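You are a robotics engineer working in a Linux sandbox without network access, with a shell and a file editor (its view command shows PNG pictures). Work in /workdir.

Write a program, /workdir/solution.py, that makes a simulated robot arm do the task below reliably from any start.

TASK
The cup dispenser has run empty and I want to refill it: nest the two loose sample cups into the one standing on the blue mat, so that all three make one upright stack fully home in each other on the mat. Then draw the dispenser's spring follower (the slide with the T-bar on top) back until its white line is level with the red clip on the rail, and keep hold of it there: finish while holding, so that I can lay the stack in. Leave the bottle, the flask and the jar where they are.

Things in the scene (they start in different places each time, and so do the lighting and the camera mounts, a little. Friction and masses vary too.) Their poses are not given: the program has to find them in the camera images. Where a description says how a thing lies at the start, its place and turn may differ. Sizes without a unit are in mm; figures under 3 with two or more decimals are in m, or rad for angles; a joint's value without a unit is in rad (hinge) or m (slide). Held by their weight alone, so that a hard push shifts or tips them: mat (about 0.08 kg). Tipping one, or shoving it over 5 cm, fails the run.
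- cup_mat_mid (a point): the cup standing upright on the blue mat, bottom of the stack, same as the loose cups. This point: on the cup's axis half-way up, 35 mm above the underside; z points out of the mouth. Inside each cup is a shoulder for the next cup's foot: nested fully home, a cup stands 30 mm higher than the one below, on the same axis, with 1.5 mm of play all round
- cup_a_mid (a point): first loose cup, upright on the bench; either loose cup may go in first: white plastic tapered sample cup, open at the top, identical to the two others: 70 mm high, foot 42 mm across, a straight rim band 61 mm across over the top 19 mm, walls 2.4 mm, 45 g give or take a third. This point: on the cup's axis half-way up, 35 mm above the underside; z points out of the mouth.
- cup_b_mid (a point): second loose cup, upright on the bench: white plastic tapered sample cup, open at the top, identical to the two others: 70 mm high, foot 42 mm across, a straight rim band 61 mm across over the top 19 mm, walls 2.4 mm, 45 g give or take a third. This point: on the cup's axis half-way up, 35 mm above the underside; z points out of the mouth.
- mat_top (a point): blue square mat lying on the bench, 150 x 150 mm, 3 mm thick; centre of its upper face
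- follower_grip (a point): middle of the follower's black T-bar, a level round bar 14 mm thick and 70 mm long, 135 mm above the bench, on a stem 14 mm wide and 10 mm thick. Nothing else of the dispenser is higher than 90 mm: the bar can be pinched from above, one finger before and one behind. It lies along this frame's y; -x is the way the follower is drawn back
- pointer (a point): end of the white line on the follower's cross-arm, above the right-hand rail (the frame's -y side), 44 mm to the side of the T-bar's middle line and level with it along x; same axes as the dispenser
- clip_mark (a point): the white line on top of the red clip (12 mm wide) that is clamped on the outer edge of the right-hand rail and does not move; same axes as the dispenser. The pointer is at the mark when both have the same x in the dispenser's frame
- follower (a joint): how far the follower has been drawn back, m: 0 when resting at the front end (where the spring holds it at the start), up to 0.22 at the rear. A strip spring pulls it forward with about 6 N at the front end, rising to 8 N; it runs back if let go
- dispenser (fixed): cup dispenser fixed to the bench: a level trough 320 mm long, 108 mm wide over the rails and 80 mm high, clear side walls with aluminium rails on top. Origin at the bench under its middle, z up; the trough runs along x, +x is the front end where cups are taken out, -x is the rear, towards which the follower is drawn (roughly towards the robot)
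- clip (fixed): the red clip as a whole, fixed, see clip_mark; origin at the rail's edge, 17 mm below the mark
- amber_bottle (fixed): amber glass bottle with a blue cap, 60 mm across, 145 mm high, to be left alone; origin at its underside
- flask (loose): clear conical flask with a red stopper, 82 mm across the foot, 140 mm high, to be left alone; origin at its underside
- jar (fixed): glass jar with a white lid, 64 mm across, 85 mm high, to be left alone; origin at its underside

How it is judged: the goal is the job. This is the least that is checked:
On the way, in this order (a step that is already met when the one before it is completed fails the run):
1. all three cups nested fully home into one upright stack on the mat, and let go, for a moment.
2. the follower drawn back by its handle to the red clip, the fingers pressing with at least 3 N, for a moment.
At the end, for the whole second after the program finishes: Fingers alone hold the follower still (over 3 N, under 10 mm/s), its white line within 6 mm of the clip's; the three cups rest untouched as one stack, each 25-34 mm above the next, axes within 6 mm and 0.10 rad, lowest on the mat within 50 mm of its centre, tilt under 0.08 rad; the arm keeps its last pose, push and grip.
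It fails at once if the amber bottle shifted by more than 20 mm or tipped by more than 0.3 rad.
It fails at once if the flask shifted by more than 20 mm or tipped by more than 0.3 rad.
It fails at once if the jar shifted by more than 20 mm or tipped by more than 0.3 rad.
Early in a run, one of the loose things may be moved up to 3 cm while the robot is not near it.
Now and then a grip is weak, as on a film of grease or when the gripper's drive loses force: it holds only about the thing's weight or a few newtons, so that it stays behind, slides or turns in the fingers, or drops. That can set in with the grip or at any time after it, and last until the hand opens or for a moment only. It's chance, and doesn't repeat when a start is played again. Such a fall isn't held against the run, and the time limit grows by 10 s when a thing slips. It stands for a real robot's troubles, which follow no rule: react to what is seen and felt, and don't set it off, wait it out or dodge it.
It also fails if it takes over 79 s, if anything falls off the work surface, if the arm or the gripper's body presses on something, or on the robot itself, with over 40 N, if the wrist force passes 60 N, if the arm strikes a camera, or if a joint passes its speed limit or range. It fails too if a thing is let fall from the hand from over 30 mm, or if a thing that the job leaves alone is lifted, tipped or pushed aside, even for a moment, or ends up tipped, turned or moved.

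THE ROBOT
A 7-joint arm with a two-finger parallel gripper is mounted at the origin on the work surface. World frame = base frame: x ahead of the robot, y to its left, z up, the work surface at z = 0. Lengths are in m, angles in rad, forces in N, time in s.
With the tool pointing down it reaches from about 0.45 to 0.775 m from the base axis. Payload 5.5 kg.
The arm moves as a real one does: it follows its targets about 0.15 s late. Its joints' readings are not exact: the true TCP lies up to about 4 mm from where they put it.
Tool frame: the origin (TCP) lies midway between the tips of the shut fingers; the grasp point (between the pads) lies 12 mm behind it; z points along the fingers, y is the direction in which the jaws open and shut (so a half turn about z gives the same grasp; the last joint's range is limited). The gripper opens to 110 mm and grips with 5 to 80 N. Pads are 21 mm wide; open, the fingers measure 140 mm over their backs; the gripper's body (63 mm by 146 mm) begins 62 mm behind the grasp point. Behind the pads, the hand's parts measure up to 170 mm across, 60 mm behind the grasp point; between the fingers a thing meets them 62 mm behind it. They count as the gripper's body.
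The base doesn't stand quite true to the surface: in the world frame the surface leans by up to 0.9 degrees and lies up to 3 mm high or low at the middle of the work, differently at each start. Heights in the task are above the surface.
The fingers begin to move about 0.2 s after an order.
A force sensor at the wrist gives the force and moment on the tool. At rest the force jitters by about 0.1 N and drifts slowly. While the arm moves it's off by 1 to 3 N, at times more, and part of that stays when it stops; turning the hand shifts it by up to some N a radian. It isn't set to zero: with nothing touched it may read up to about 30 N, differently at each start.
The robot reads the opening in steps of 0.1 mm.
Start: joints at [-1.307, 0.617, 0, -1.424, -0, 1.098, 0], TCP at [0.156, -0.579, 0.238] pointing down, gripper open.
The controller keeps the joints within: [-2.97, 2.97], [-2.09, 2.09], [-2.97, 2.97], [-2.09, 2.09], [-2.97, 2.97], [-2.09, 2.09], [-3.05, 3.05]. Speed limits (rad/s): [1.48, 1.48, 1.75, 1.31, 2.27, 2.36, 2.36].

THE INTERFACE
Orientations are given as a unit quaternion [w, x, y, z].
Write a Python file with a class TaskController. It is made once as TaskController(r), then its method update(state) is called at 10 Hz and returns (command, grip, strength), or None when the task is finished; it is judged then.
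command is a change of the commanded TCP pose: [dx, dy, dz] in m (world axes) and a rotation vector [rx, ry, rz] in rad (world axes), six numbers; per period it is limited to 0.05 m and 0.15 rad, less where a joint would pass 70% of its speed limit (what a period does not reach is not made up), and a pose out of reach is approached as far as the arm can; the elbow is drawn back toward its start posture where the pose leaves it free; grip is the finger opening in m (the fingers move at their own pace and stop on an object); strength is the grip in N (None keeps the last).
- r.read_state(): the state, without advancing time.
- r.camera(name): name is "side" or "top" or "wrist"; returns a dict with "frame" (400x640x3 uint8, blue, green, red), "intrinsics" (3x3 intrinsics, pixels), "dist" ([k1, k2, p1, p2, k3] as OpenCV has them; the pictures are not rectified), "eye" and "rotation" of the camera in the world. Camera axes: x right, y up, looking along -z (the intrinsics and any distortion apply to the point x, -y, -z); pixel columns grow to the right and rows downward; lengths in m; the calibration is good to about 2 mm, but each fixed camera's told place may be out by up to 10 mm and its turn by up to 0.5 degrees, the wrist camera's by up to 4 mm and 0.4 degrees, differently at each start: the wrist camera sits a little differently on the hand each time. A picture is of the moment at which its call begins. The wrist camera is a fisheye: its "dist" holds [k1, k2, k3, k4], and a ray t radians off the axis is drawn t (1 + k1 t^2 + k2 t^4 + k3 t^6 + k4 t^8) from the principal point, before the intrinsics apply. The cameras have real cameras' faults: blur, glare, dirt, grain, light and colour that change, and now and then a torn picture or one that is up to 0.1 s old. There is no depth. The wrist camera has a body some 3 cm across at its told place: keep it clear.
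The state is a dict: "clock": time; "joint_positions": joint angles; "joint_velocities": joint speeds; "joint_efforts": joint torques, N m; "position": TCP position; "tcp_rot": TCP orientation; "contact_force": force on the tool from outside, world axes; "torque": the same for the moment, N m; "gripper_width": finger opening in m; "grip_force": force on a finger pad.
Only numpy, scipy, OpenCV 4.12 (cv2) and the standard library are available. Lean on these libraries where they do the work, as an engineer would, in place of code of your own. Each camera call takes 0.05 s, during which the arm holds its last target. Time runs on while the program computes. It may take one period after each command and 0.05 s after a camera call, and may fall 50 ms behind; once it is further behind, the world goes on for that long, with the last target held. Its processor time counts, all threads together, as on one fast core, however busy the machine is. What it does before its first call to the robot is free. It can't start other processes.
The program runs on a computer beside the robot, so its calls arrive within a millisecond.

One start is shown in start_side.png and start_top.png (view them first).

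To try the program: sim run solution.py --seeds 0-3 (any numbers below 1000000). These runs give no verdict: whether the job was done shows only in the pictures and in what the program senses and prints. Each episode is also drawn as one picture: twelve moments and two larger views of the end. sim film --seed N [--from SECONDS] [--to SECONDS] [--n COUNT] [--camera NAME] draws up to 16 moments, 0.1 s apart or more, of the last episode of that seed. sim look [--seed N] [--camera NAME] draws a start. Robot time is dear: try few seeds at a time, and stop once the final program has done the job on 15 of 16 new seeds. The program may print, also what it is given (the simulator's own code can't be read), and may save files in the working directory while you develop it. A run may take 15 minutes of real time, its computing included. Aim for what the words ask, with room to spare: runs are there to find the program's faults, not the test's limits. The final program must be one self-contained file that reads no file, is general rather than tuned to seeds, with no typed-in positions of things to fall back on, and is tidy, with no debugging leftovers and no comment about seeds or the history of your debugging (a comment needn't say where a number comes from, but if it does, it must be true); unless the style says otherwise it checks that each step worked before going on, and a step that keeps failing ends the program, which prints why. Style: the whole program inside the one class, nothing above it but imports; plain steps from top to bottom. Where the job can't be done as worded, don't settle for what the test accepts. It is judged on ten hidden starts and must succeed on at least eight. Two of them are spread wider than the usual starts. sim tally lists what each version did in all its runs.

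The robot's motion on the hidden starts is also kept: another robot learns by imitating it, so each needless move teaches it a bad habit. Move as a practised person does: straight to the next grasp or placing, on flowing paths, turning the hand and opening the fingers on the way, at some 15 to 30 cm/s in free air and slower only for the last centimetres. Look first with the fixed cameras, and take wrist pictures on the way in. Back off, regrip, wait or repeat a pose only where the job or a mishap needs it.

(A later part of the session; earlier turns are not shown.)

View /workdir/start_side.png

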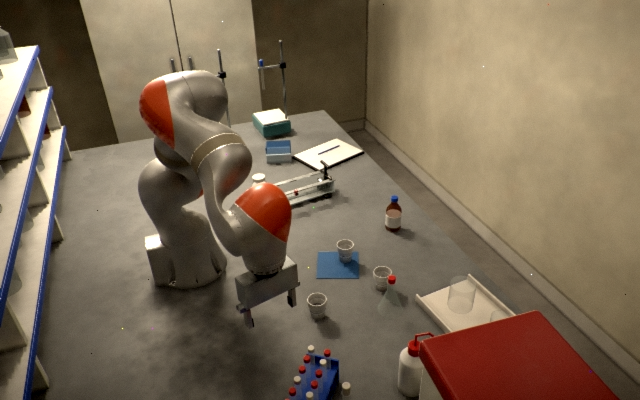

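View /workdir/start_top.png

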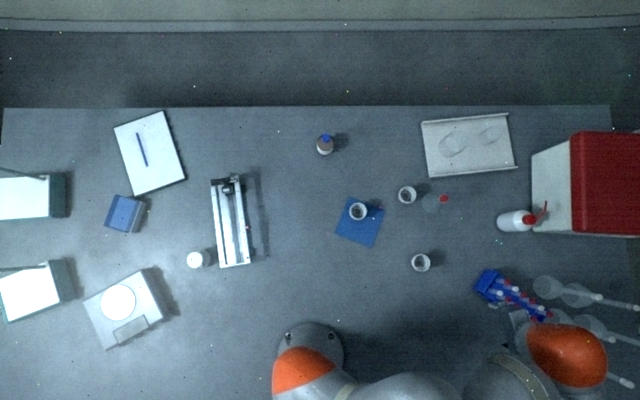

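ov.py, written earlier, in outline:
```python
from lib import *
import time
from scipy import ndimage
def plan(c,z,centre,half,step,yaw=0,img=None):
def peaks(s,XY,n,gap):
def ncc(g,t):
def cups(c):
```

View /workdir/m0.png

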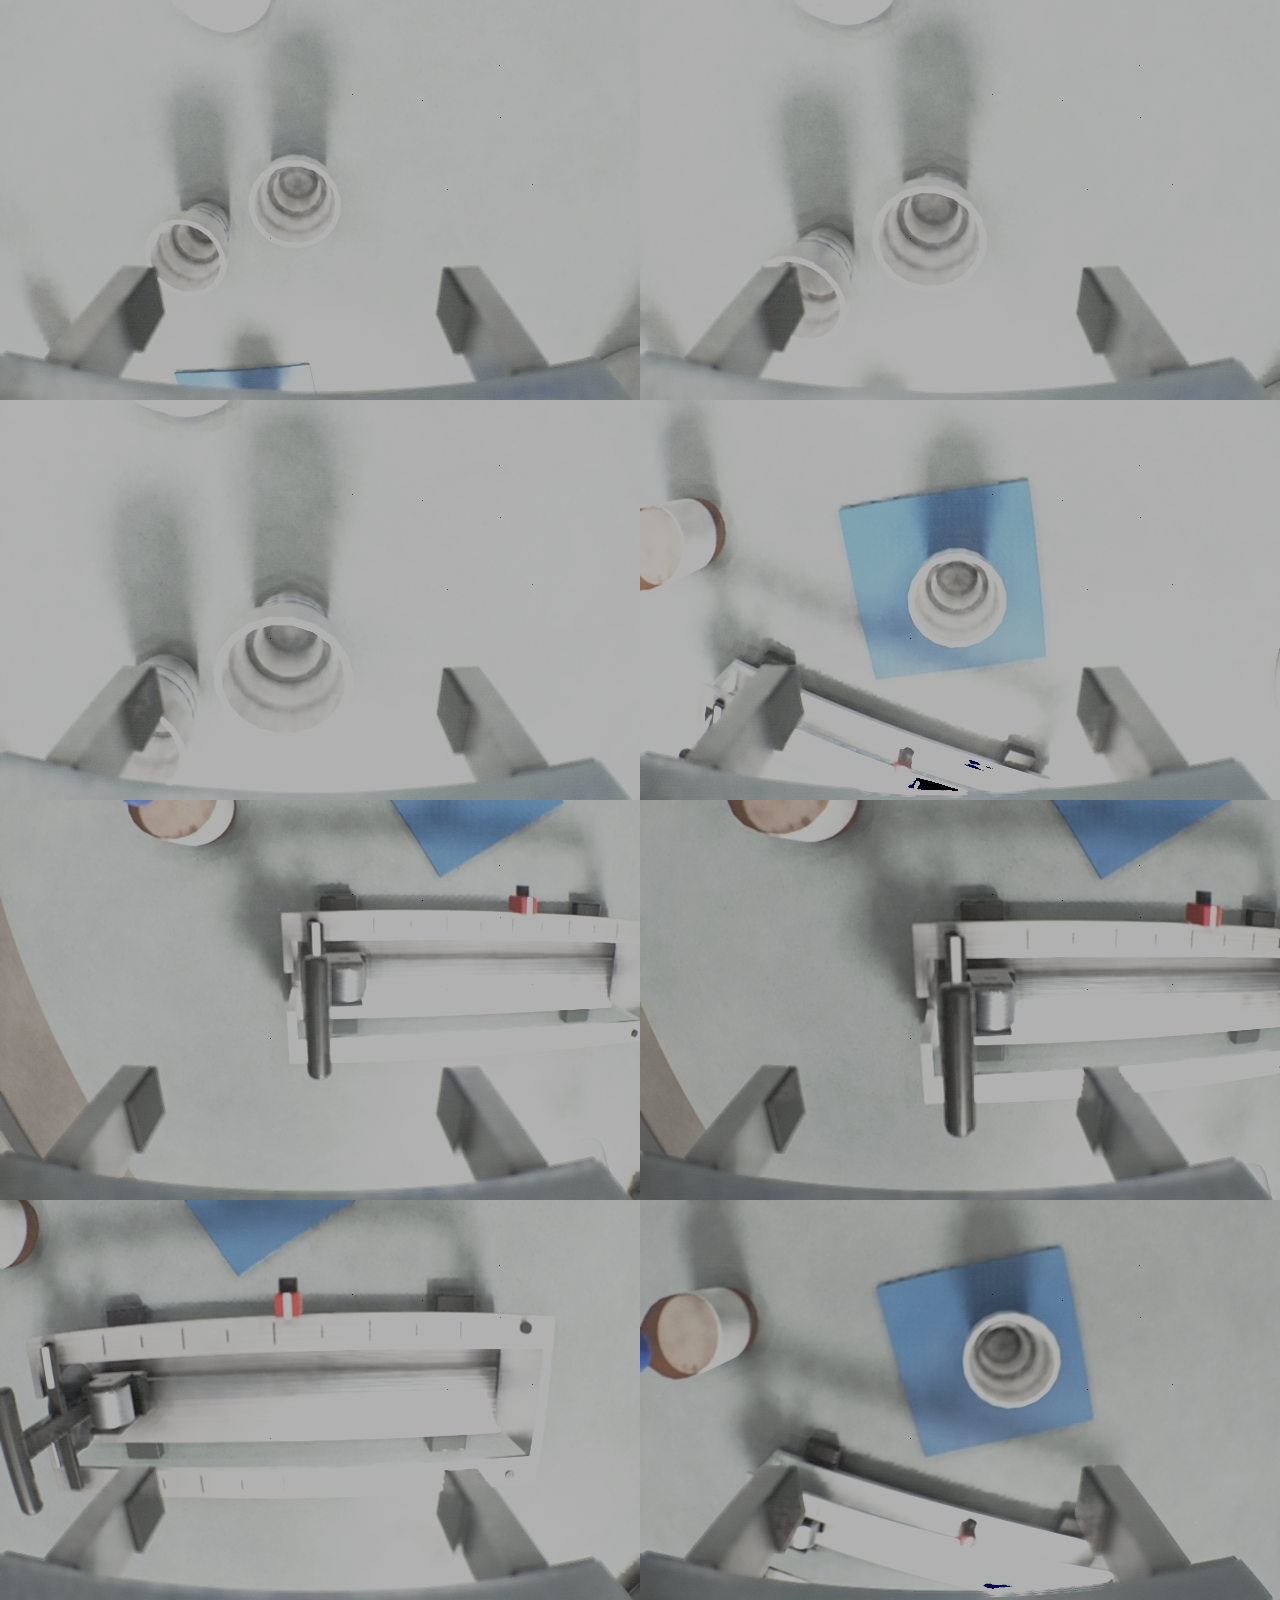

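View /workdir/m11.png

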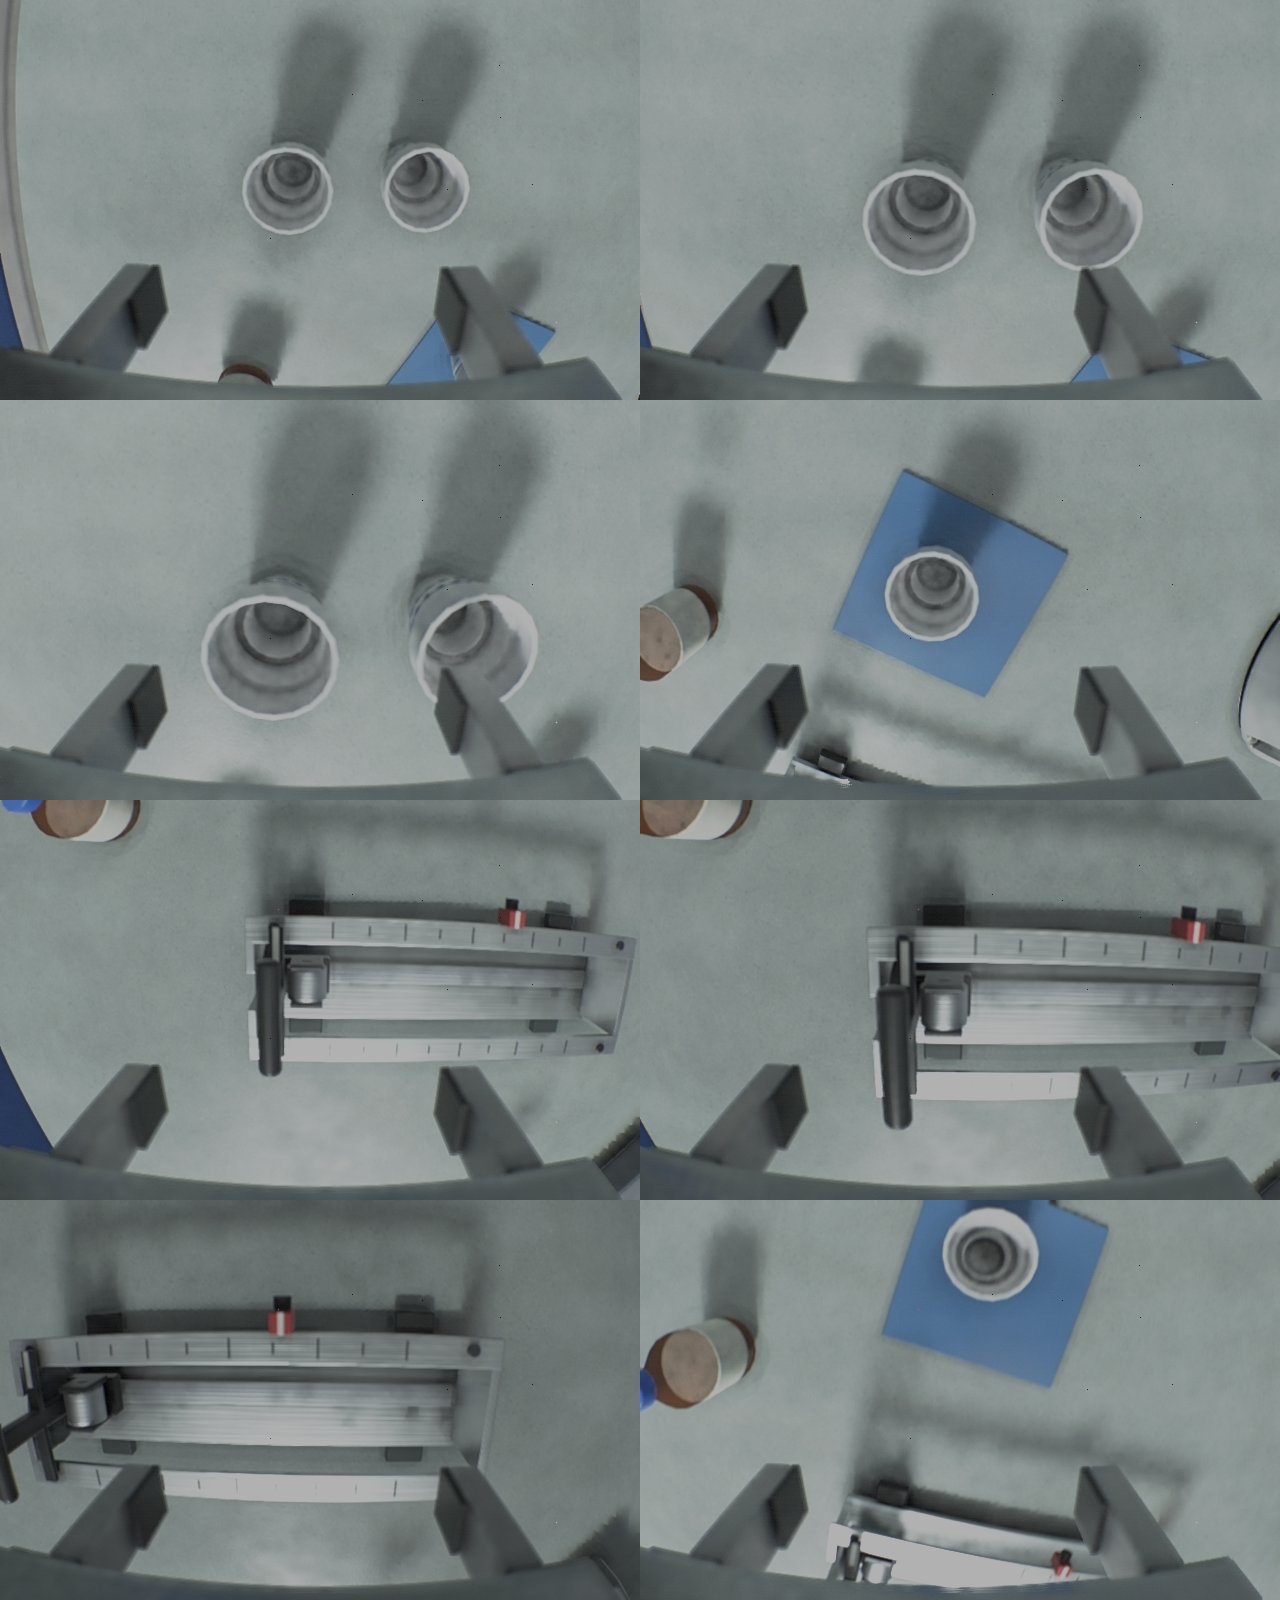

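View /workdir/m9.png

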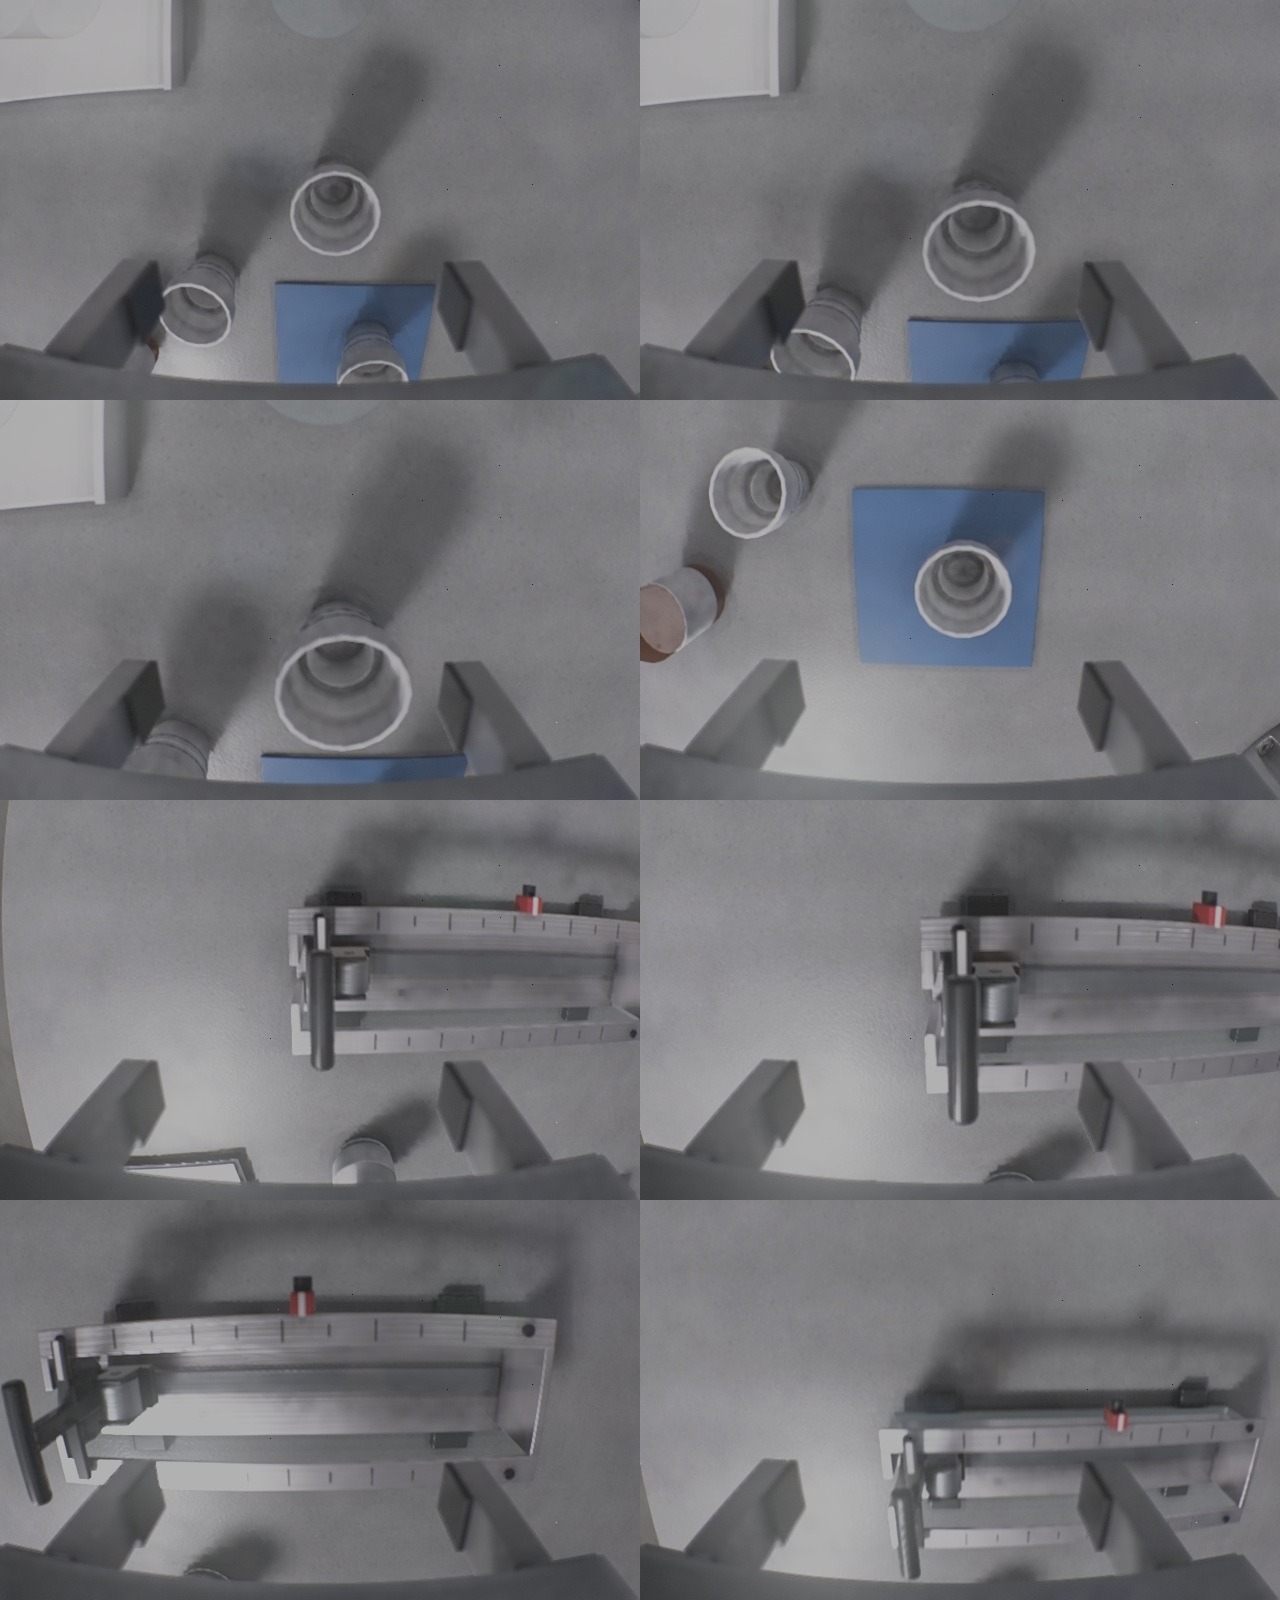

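```bash
cd /workdir; cat > rim.py <<'E'
from ov import *
from scipy.optimize import least_squares
def rim(c,guess,reach=.045,R=.0293):
    g=cv2.GaussianBlur(c['frame'].astype('f4').mean(2),(0,0),.7)
    s=.001;n=int(reach/s);m=35
    im,XY=plan(c,guess[2],guess,((n+m)*s,)*2,s,img=g)
    sc=0
    for a in np.arange(32)*np.pi/16:
        def at(r):
            i,j=int(round(m+r*np.cos(a))),int(round(m+r*np.sin(a)));return im[i:i+2*n+1,j:j+2*n+1]
        b=at(29.3);sc=sc+np.tanh((b-at(26))/8)+np.tanh((b-at(32.6))/8)
    p=peaks(sc/64,XY[m:m+2*n+1,m:m+2*n+1],2,.006)
    C=np.r_[p[0][0],guess[2]]
    a=np.arange(64)*np.pi/32;U=np.c_[np.cos(a),np.sin(a),0*a]
    for w in (.003,.0015):
        d=np.arange(-w-.002,w+.00201,.0002)
        P=C+U[:,None]*(R+d)[None,:,None]
        pr=cv2.remap(g,proj(c,P).astype('f4'),None,cv2.INTER_LINEAR)
        gr=ndimage.gaussian_filter1d(pr,1.5,axis=1,order=1)
        rs=(gr[:,4:-16]-gr[:,16:-4]);k=rs.argmax(1);st=rs.max(1)
        pts=P[np.arange(64),k+10];ok=(st>.25)&(k>0)&(k<rs.shape[1]-1)
        ray=pts[ok]-c['eye']
        def res(x):
            h=c['eye']+ray*((x[2]-c['eye'][2])/ray[:,2:]);return (np.linalg.norm(h-x,axis=1)-R)*1000
        f=least_squares(res,C,loss='cauchy',f_scale=.3,x_scale=.001);C=f.x
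    return C,p[0][1],p[1][1],(abs(f.fun)<.5).sum(),np.median(abs(f.fun))
if __name__=='__main__':
  for k in (0,2,9,11):
    d=pickle.load(open(f'd/w{k:04d}.pkl','rb'));print(k,d['cups'])
    for t,s,c in d['pics']:
        if t[0] in 'cm':
            g=np.r_[d['cups'][0 if t[0]=='c' else 2],.07]
            if np.linalg.norm(s['position'][:2]-g[:2])>.15: continue
            t0=time.process_time();o=rim(c,g);print(t,s['position'],o[0]*1000,np.round(o[1:],2),round(time.process_time()-t0,3))
E
python3 rim.py
python3 -c "
from ov import *
rows=[]
for k in (0,2,9,11):
    d=pickle.load(open(f'd/w{k:04d}.pkl','rb'));D=d['D'];r=[]
    for t,s,c in d['pics']:
        if t in('d22','d16','r16'):
            im,_=plan(c,.09,D[0],(.19,.09),.0007,D[1]);r.append(im.transpose(1,0,2)[::-1])
    rows.append(np.hstack(r))
cv2.imwrite('m.png',np.vstack(rows))"
```

View /workdir/m.png

```text
0 [array([ 0.4575, -0.295 ]), array([ 0.5425, -0.2325]), array([ 0.485, -0.015])]
c20mv [ 0.3752 -0.3734  0.2103] [ 457.5809 -287.167    55.549 ] [ 0.76  0.22 46.    0.27] 0.05
c20mv [ 0.4209 -0.33    0.2046] [ 455.1992 -290.5002   57.6381] [ 0.82  0.2  52.    0.18] 0.018
c20mv [ 0.4492 -0.3029  0.201 ] [ 454.1673 -292.5085   59.7798] [ 0.85  0.17 44.    0.23] 0.015
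c20 [ 0.4575 -0.295   0.2   ] [ 463.3313 -280.07     62.8801] [ 0.87  0.18 45.    0.26] 0.014
c14 [ 0.4575 -0.295   0.1401] [ 463.225  -280.5302   65.6212] [ 0.75  0.2  53.    0.13] 0.018
c09 [ 0.4575 -0.295   0.0951] [ 462.8979 -280.7693   67.4696] [ 0.64  0.22 53.    0.15] 0.013
c19 [ 0.4575 -0.295   0.1898] [ 463.4854 -280.3116   63.9082] [ 0.86  0.17 45.    0.22] 0.014
m19 [ 0.485 -0.015  0.19 ] [476.885  -14.5731  82.8024] [ 0.81  0.16 48.    0.17] 0.019
2 [array([ 0.53  , -0.3925]), array([ 0.515 , -0.2575]), array([ 0.445 , -0.1425])]
c20mv [ 0.4139 -0.4511  0.2117] [ 521.8595 -392.8831   65.4279] [ 0.44  0.39 36.    0.17] 0.021
c20mv [ 0.4721 -0.4218  0.2059] [ 522.2417 -392.0353   63.096 ] [ 0.98  0.17 58.    0.16] 0.014
c20mv [ 0.5122 -0.4015  0.2018] [ 521.9896 -392.1495   63.3208] [ 0.99  0.15 64.    0.1 ] 0.013
c20 [ 0.53   -0.3925  0.2   ] [ 521.829  -392.4274   63.9598] [ 1.    0.16 62.    0.11] 0.013
c14 [ 0.53   -0.3925  0.1401] [ 521.9486 -392.3828   64.6607] [ 0.97  0.17 64.    0.1 ] 0.013
c09 [ 0.53   -0.3925  0.0951] [ 522.0628 -392.3866   65.2687] [ 0.89  0.21 64.    0.1 ] 0.013
c19 [ 0.53   -0.3925  0.1899] [ 521.8061 -392.3412   63.8358] [ 1.    0.16 62.    0.1 ] 0.013
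m19 [ 0.445  -0.1426  0.19  ] [ 434.4535 -140.2385   70.1546] [ 1.    0.16 61.    0.12] 0.013
9 [array([ 0.545, -0.405]), array([ 0.6275, -0.285 ]), array([ 0.48  , -0.2375])]
c20mv [ 0.4242 -0.4597  0.2117] [ 523.4373 -389.0566   70.6892] [ 0.83  0.2  47.    0.15] 0.015
c20mv [ 0.4848 -0.4324  0.2059] [ 522.9977 -388.8278   69.0796] [ 1.    0.2  60.    0.25] 0.013
c20mv [ 0.5265 -0.4134  0.2018] [ 522.621  -389.3266   69.919 ] [ 1.    0.19 62.    0.11] 0.013
c20 [ 0.545 -0.405  0.2  ] [ 522.5351 -389.4666   70.1956] [ 1.    0.19 64.    0.11] 0.013
c14 [ 0.545  -0.405   0.1401] [ 522.507  -389.2619   70.9946] [ 1.    0.19 64.    0.11] 0.013
c09 [ 0.545  -0.405   0.0951] [ 522.4642 -389.0009   71.6777] [ 1.    0.24 64.    0.11] 0.013
c19 [ 0.545  -0.405   0.1898] [ 522.4932 -389.5315   70.4645] [ 1.    0.21 63.    0.1 ] 0.012
m19 [ 0.48   -0.2376  0.19  ] [ 468.5109 -240.629    74.0938] [ 1.    0.2  63.    0.11] 0.012
11 [array([ 0.6525, -0.2375]), array([ 0.5525, -0.2275]), array([ 0.45  , -0.0625])]
c20mv [ 0.5393 -0.316   0.2086] [ 664.6458 -231.7243   65.0806] [ 0.73  0.2  46.    0.16] 0.017
c20mv [ 0.5884 -0.282   0.2049] [ 664.7217 -231.7989   64.9982] [ 1.    0.23 60.    0.13] 0.015
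c20mv [ 0.6249 -0.2567  0.2021] [ 664.5804 -232.2109   65.6157] [ 1.    0.2  64.    0.11] 0.015
c20mv [ 0.6464 -0.2417  0.2005] [ 664.4662 -232.6501   66.4198] [ 1.    0.18 62.    0.13] 0.014
c20 [ 0.6525 -0.2375  0.2   ] [ 664.4117 -232.7039   66.5333] [ 1.   0.2 64.   0.1] 0.014
c14 [ 0.6525 -0.2375  0.1401] [ 664.7383 -232.6489   66.8039] [ 1.    0.23 64.    0.11] 0.014
c09 [ 0.6525 -0.2375  0.0951] [ 664.9667 -232.5627   67.013 ] [ 0.99  0.2  64.    0.1 ] 0.014
c19 [ 0.6525 -0.2375  0.1899] [ 664.4119 -232.7867   66.8437] [ 1.   0.2 64.   0.1] 0.014
m19 [ 0.45   -0.0625  0.19  ] [458.3372 -57.5689  67.2276] [ 1.    0.19 63.    0.11] 0.014
[ WARN:0@1.123] global loadsave.cpp:1063 imwrite_ Unsupported depth image for selected encoder is fallbacked to CV_8U.
```

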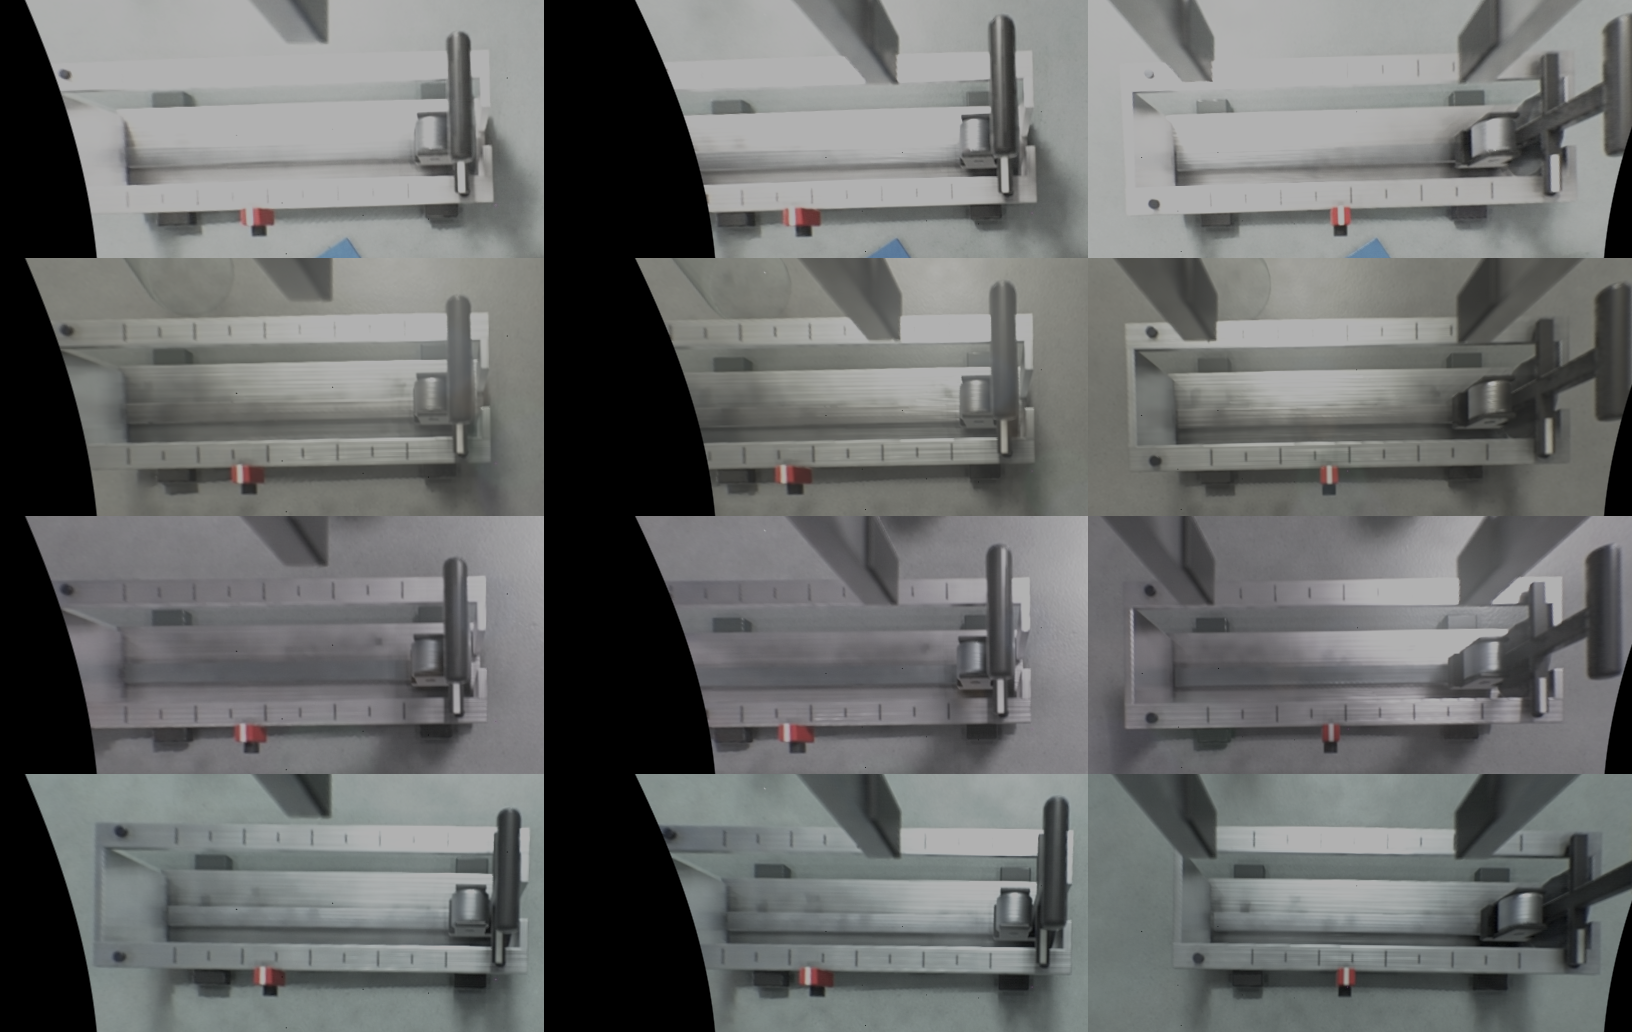

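```bash
cd /workdir; cat > dsp.py <<'E'
from ov import *
def match(c,img,pairs,origin,yaw,reach,step,soft=8):
    n=np.round(np.array(reach)/step).astype(int);sc=0;N=0
    for z,pp in pairs:
        k=np.round(np.array(pp)*.001/step).astype(int);m=abs(k).max()
        im,XY=plan(c,origin[2]+z,origin,(n+m)*step,step,yaw,img)
        at=lambda i,j:im[m+i:m+i+2*n[0]+1,m+j:m+j+2*n[1]+1]
        for a,b,e,f in k: sc=sc+np.tanh((at(a,b)-at(e,f))/soft);N+=1
    return peaks(sc/N,XY[m:m+2*n[0]+1,m:m+2*n[1]+1],2,.006)
BAR=[(0.,[(s*9,y,s*5,y) for s in(-1,1) for y in range(-10,31,8)]+[(x,39,x,32) for x in(-3,0,3)]),
     (-.045,[(0,y,s*4,y) for s in(-1,1) for y in (-42,-39,-36,-33,-30)]+[(s*8,y,s*4,y) for s in(-1,1) for y in(-44,-40)]+[(x,-49,x,-45) for x in(-3,3)]+[(0,-42,0,-45)]*2)]
def railyaw(c,g,bar,yaw):
    im,XY=plan(c,bar[2]-.055,bar[:2]+Ro.from_euler('z',yaw).apply([-.1,-.045,0])[:2],(.08,.028),.0005,yaw,g)
    gy=np.tanh(cv2.Sobel(im,-1,1,0)/20);A=np.radians(np.arange(-6,6.1,.2));e=[]
    for a in A:
        M=np.float32([[1,np.tan(a),-np.tan(a)*160],[0,1,0]])
        e.append((cv2.warpAffine(gy,M,gy.shape[::-1],flags=cv2.WARP_INVERSE_MAP|1).mean(0)**2).sum())
    return yaw+A[np.argmax(e)],max(e)
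if __name__=='__main__':
 rows=[]
 for k in (0,2,9,11):
    d=pickle.load(open(f'd/w{k:04d}.pkl','rb'));D=d['D'];r=[];u=np.array([np.cos(D[1]),np.sin(D[1])]);b0=np.r_[D[0]+.14*u,.135];yaw=D[1]
    for t,s,c in d['pics']:
        if t[0] in 'dr' and np.linalg.norm(s['position'][:2]-b0[:2])<.2:
            g=cv2.GaussianBlur(c['frame'].astype('f4').mean(2),(0,0),.7);t0=time.process_time()
            p=match(c,g,BAR,b0,D[1],(.035,.035),.001);b=np.r_[p[0][0],.135]
            y,e=railyaw(c,g,b,D[1])
            print(k,t,s['position']-b0,(b-b0)*1000,round(p[0][1],2),round(p[1][1],2),np.degrees([y]),e,round(time.process_time()-t0,3))
            if t=='d16': B=b;Y=y;r.append(plan(c,.135,b,(.03,.06),.0003,y)[0])
            if t=='d16': r.append(plan(c,.09,b,(.03,.06),.0003,y)[0])
            if t in('d16','r16'): r.append(plan(c,.09,B+Ro.from_euler('z',Y).apply([-.155,-.03,0]),(.03,.06),.0003,Y)[0])
    for im in r: im[100,::4]=(0,255,0);im[::4,200]=(0,255,0);im[95:105,np.round(200+np.arange(-5,6)*33.33).astype(int)]=(0,255,255)
    rows.append(np.hstack(r))
 cv2.imwrite('m.png',np.vstack(rows).astype('u1'))
E
python3 dsp.py
```

View /workdir/m.png

```text
0 d22mv [-0.1482 -0.1158  0.0606] [-29.0057 -11.6047   0.    ] 0.36 0.34 [-15.6] 16.142273 0.062
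0 d22mv [-0.0882 -0.0697  0.0705] [-9.5106  3.0902  0.    ] 0.69 0.52 [-15.8] 9.686377 0.02
0 d22mv [-0.0299 -0.0239  0.0801] [-8.5595  2.7812  0.    ] 0.88 0.73 [-16.4] 31.66613 0.025
0 d22 [-0.0001 -0.      0.085 ] [-6.6574  2.1631  0.    ] 0.94 0.89 [-16.4] 23.740297 0.022
0 d16 [-0.      0.      0.0301] [-7.6085  2.4721  0.    ] 0.89 0.8 [-16.2] 26.118305 0.023
0 r16 [-0.1521  0.0494  0.03  ] [-3.8042  1.2361  0.    ] 0.49 0.45 [-16.4] 24.151926 0.039
2 d22mv [-0.1028 -0.1555  0.0713] [-11.2122  -3.2074   0.    ] 0.53 0.51 [-13.8] 5.8684196 0.037
2 d22mv [-0.061  -0.0926  0.0769] [-9.9874 -2.5003  0.    ] 0.87 0.6 [-14.] 17.51756 0.036
2 d22mv [-0.0271 -0.0413  0.0814] [-9.211   0.3975  0.    ] 0.96 0.83 [-14.] 34.44921 0.036
2 d22mv [-0.0061 -0.0093  0.0842] [-7.9862  1.1046  0.    ] 0.95 0.84 [-13.8] 29.720018 0.036
2 d22 [-0.    -0.     0.085] [-7.3992  7.159   0.    ] 0.89 0.89 [-13.8] 30.635479 0.036
2 d16 [-0.     -0.      0.0301] [-7.5379 -1.086   0.    ] 0.89 0.86 [-13.8] 29.872135 0.039
2 r16 [-0.1545  0.0414  0.03  ] [-7.0897 -3.2767  0.    ] 0.68 0.56 [-14.2] 20.520218 0.032
9 d22mv [-0.0402 -0.1552  0.0755] [-26.2075  12.0486   0.    ] 0.5 0.48 [9.] 11.466362 0.02
9 d22mv [-0.0231 -0.0895  0.0795] [-11.0701  -6.8157   0.    ] 0.91 0.7 [9.6] 24.002214 0.02
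9 d22mv [-0.01   -0.039   0.0826] [-10.3953  -4.6838   0.    ] 0.94 0.81 [9.8] 27.410765 0.02
9 d22mv [-0.0023 -0.0087  0.0844] [-9.0947 -6.5028  0.    ] 0.93 0.82 [10.] 20.383266 0.02
9 d22 [-0.    -0.     0.085] [-10.0824  -6.6592   0.    ] 0.92 0.87 [10.] 19.226667 0.02
9 d16 [-0.     -0.      0.0301] [-9.0947 -6.5028  0.    ] 0.91 0.81 [9.8] 19.798548 0.02
9 r16 [-0.1575 -0.0249  0.03  ] [-12.3706  -4.9967   0.    ] 0.84 0.75 [10.] 18.926123 0.022
11 d22mv [-0.0674 -0.1653  0.066 ] [13.5415 11.9007  0.    ] 0.52 0.49 [-15.4] 11.015577 0.021
11 d22mv [-0.0367 -0.0909  0.0746] [17.1278 -5.6247  0.    ] 0.9 0.65 [-15.8] 18.4581 0.02
11 d22mv [-0.0118 -0.0295  0.0817] [18.6114 -3.9516  0.    ] 1.0 0.85 [-15.6] 37.918316 0.02
11 d22 [-0.     -0.0001  0.085 ] [19.8362 -3.2445  0.    ] 1.0 0.91 [-15.6] 26.266562 0.019
11 d16 [-0.     -0.      0.0301] [19.8362 -3.2445  0.    ] 1.0 0.9 [-15.8] 29.382895 0.021
11 r16 [-0.1545  0.0414  0.03  ] [13.523  -3.6235  0.    ] 0.73 0.5 [-15.8] 24.150555 0.029
```

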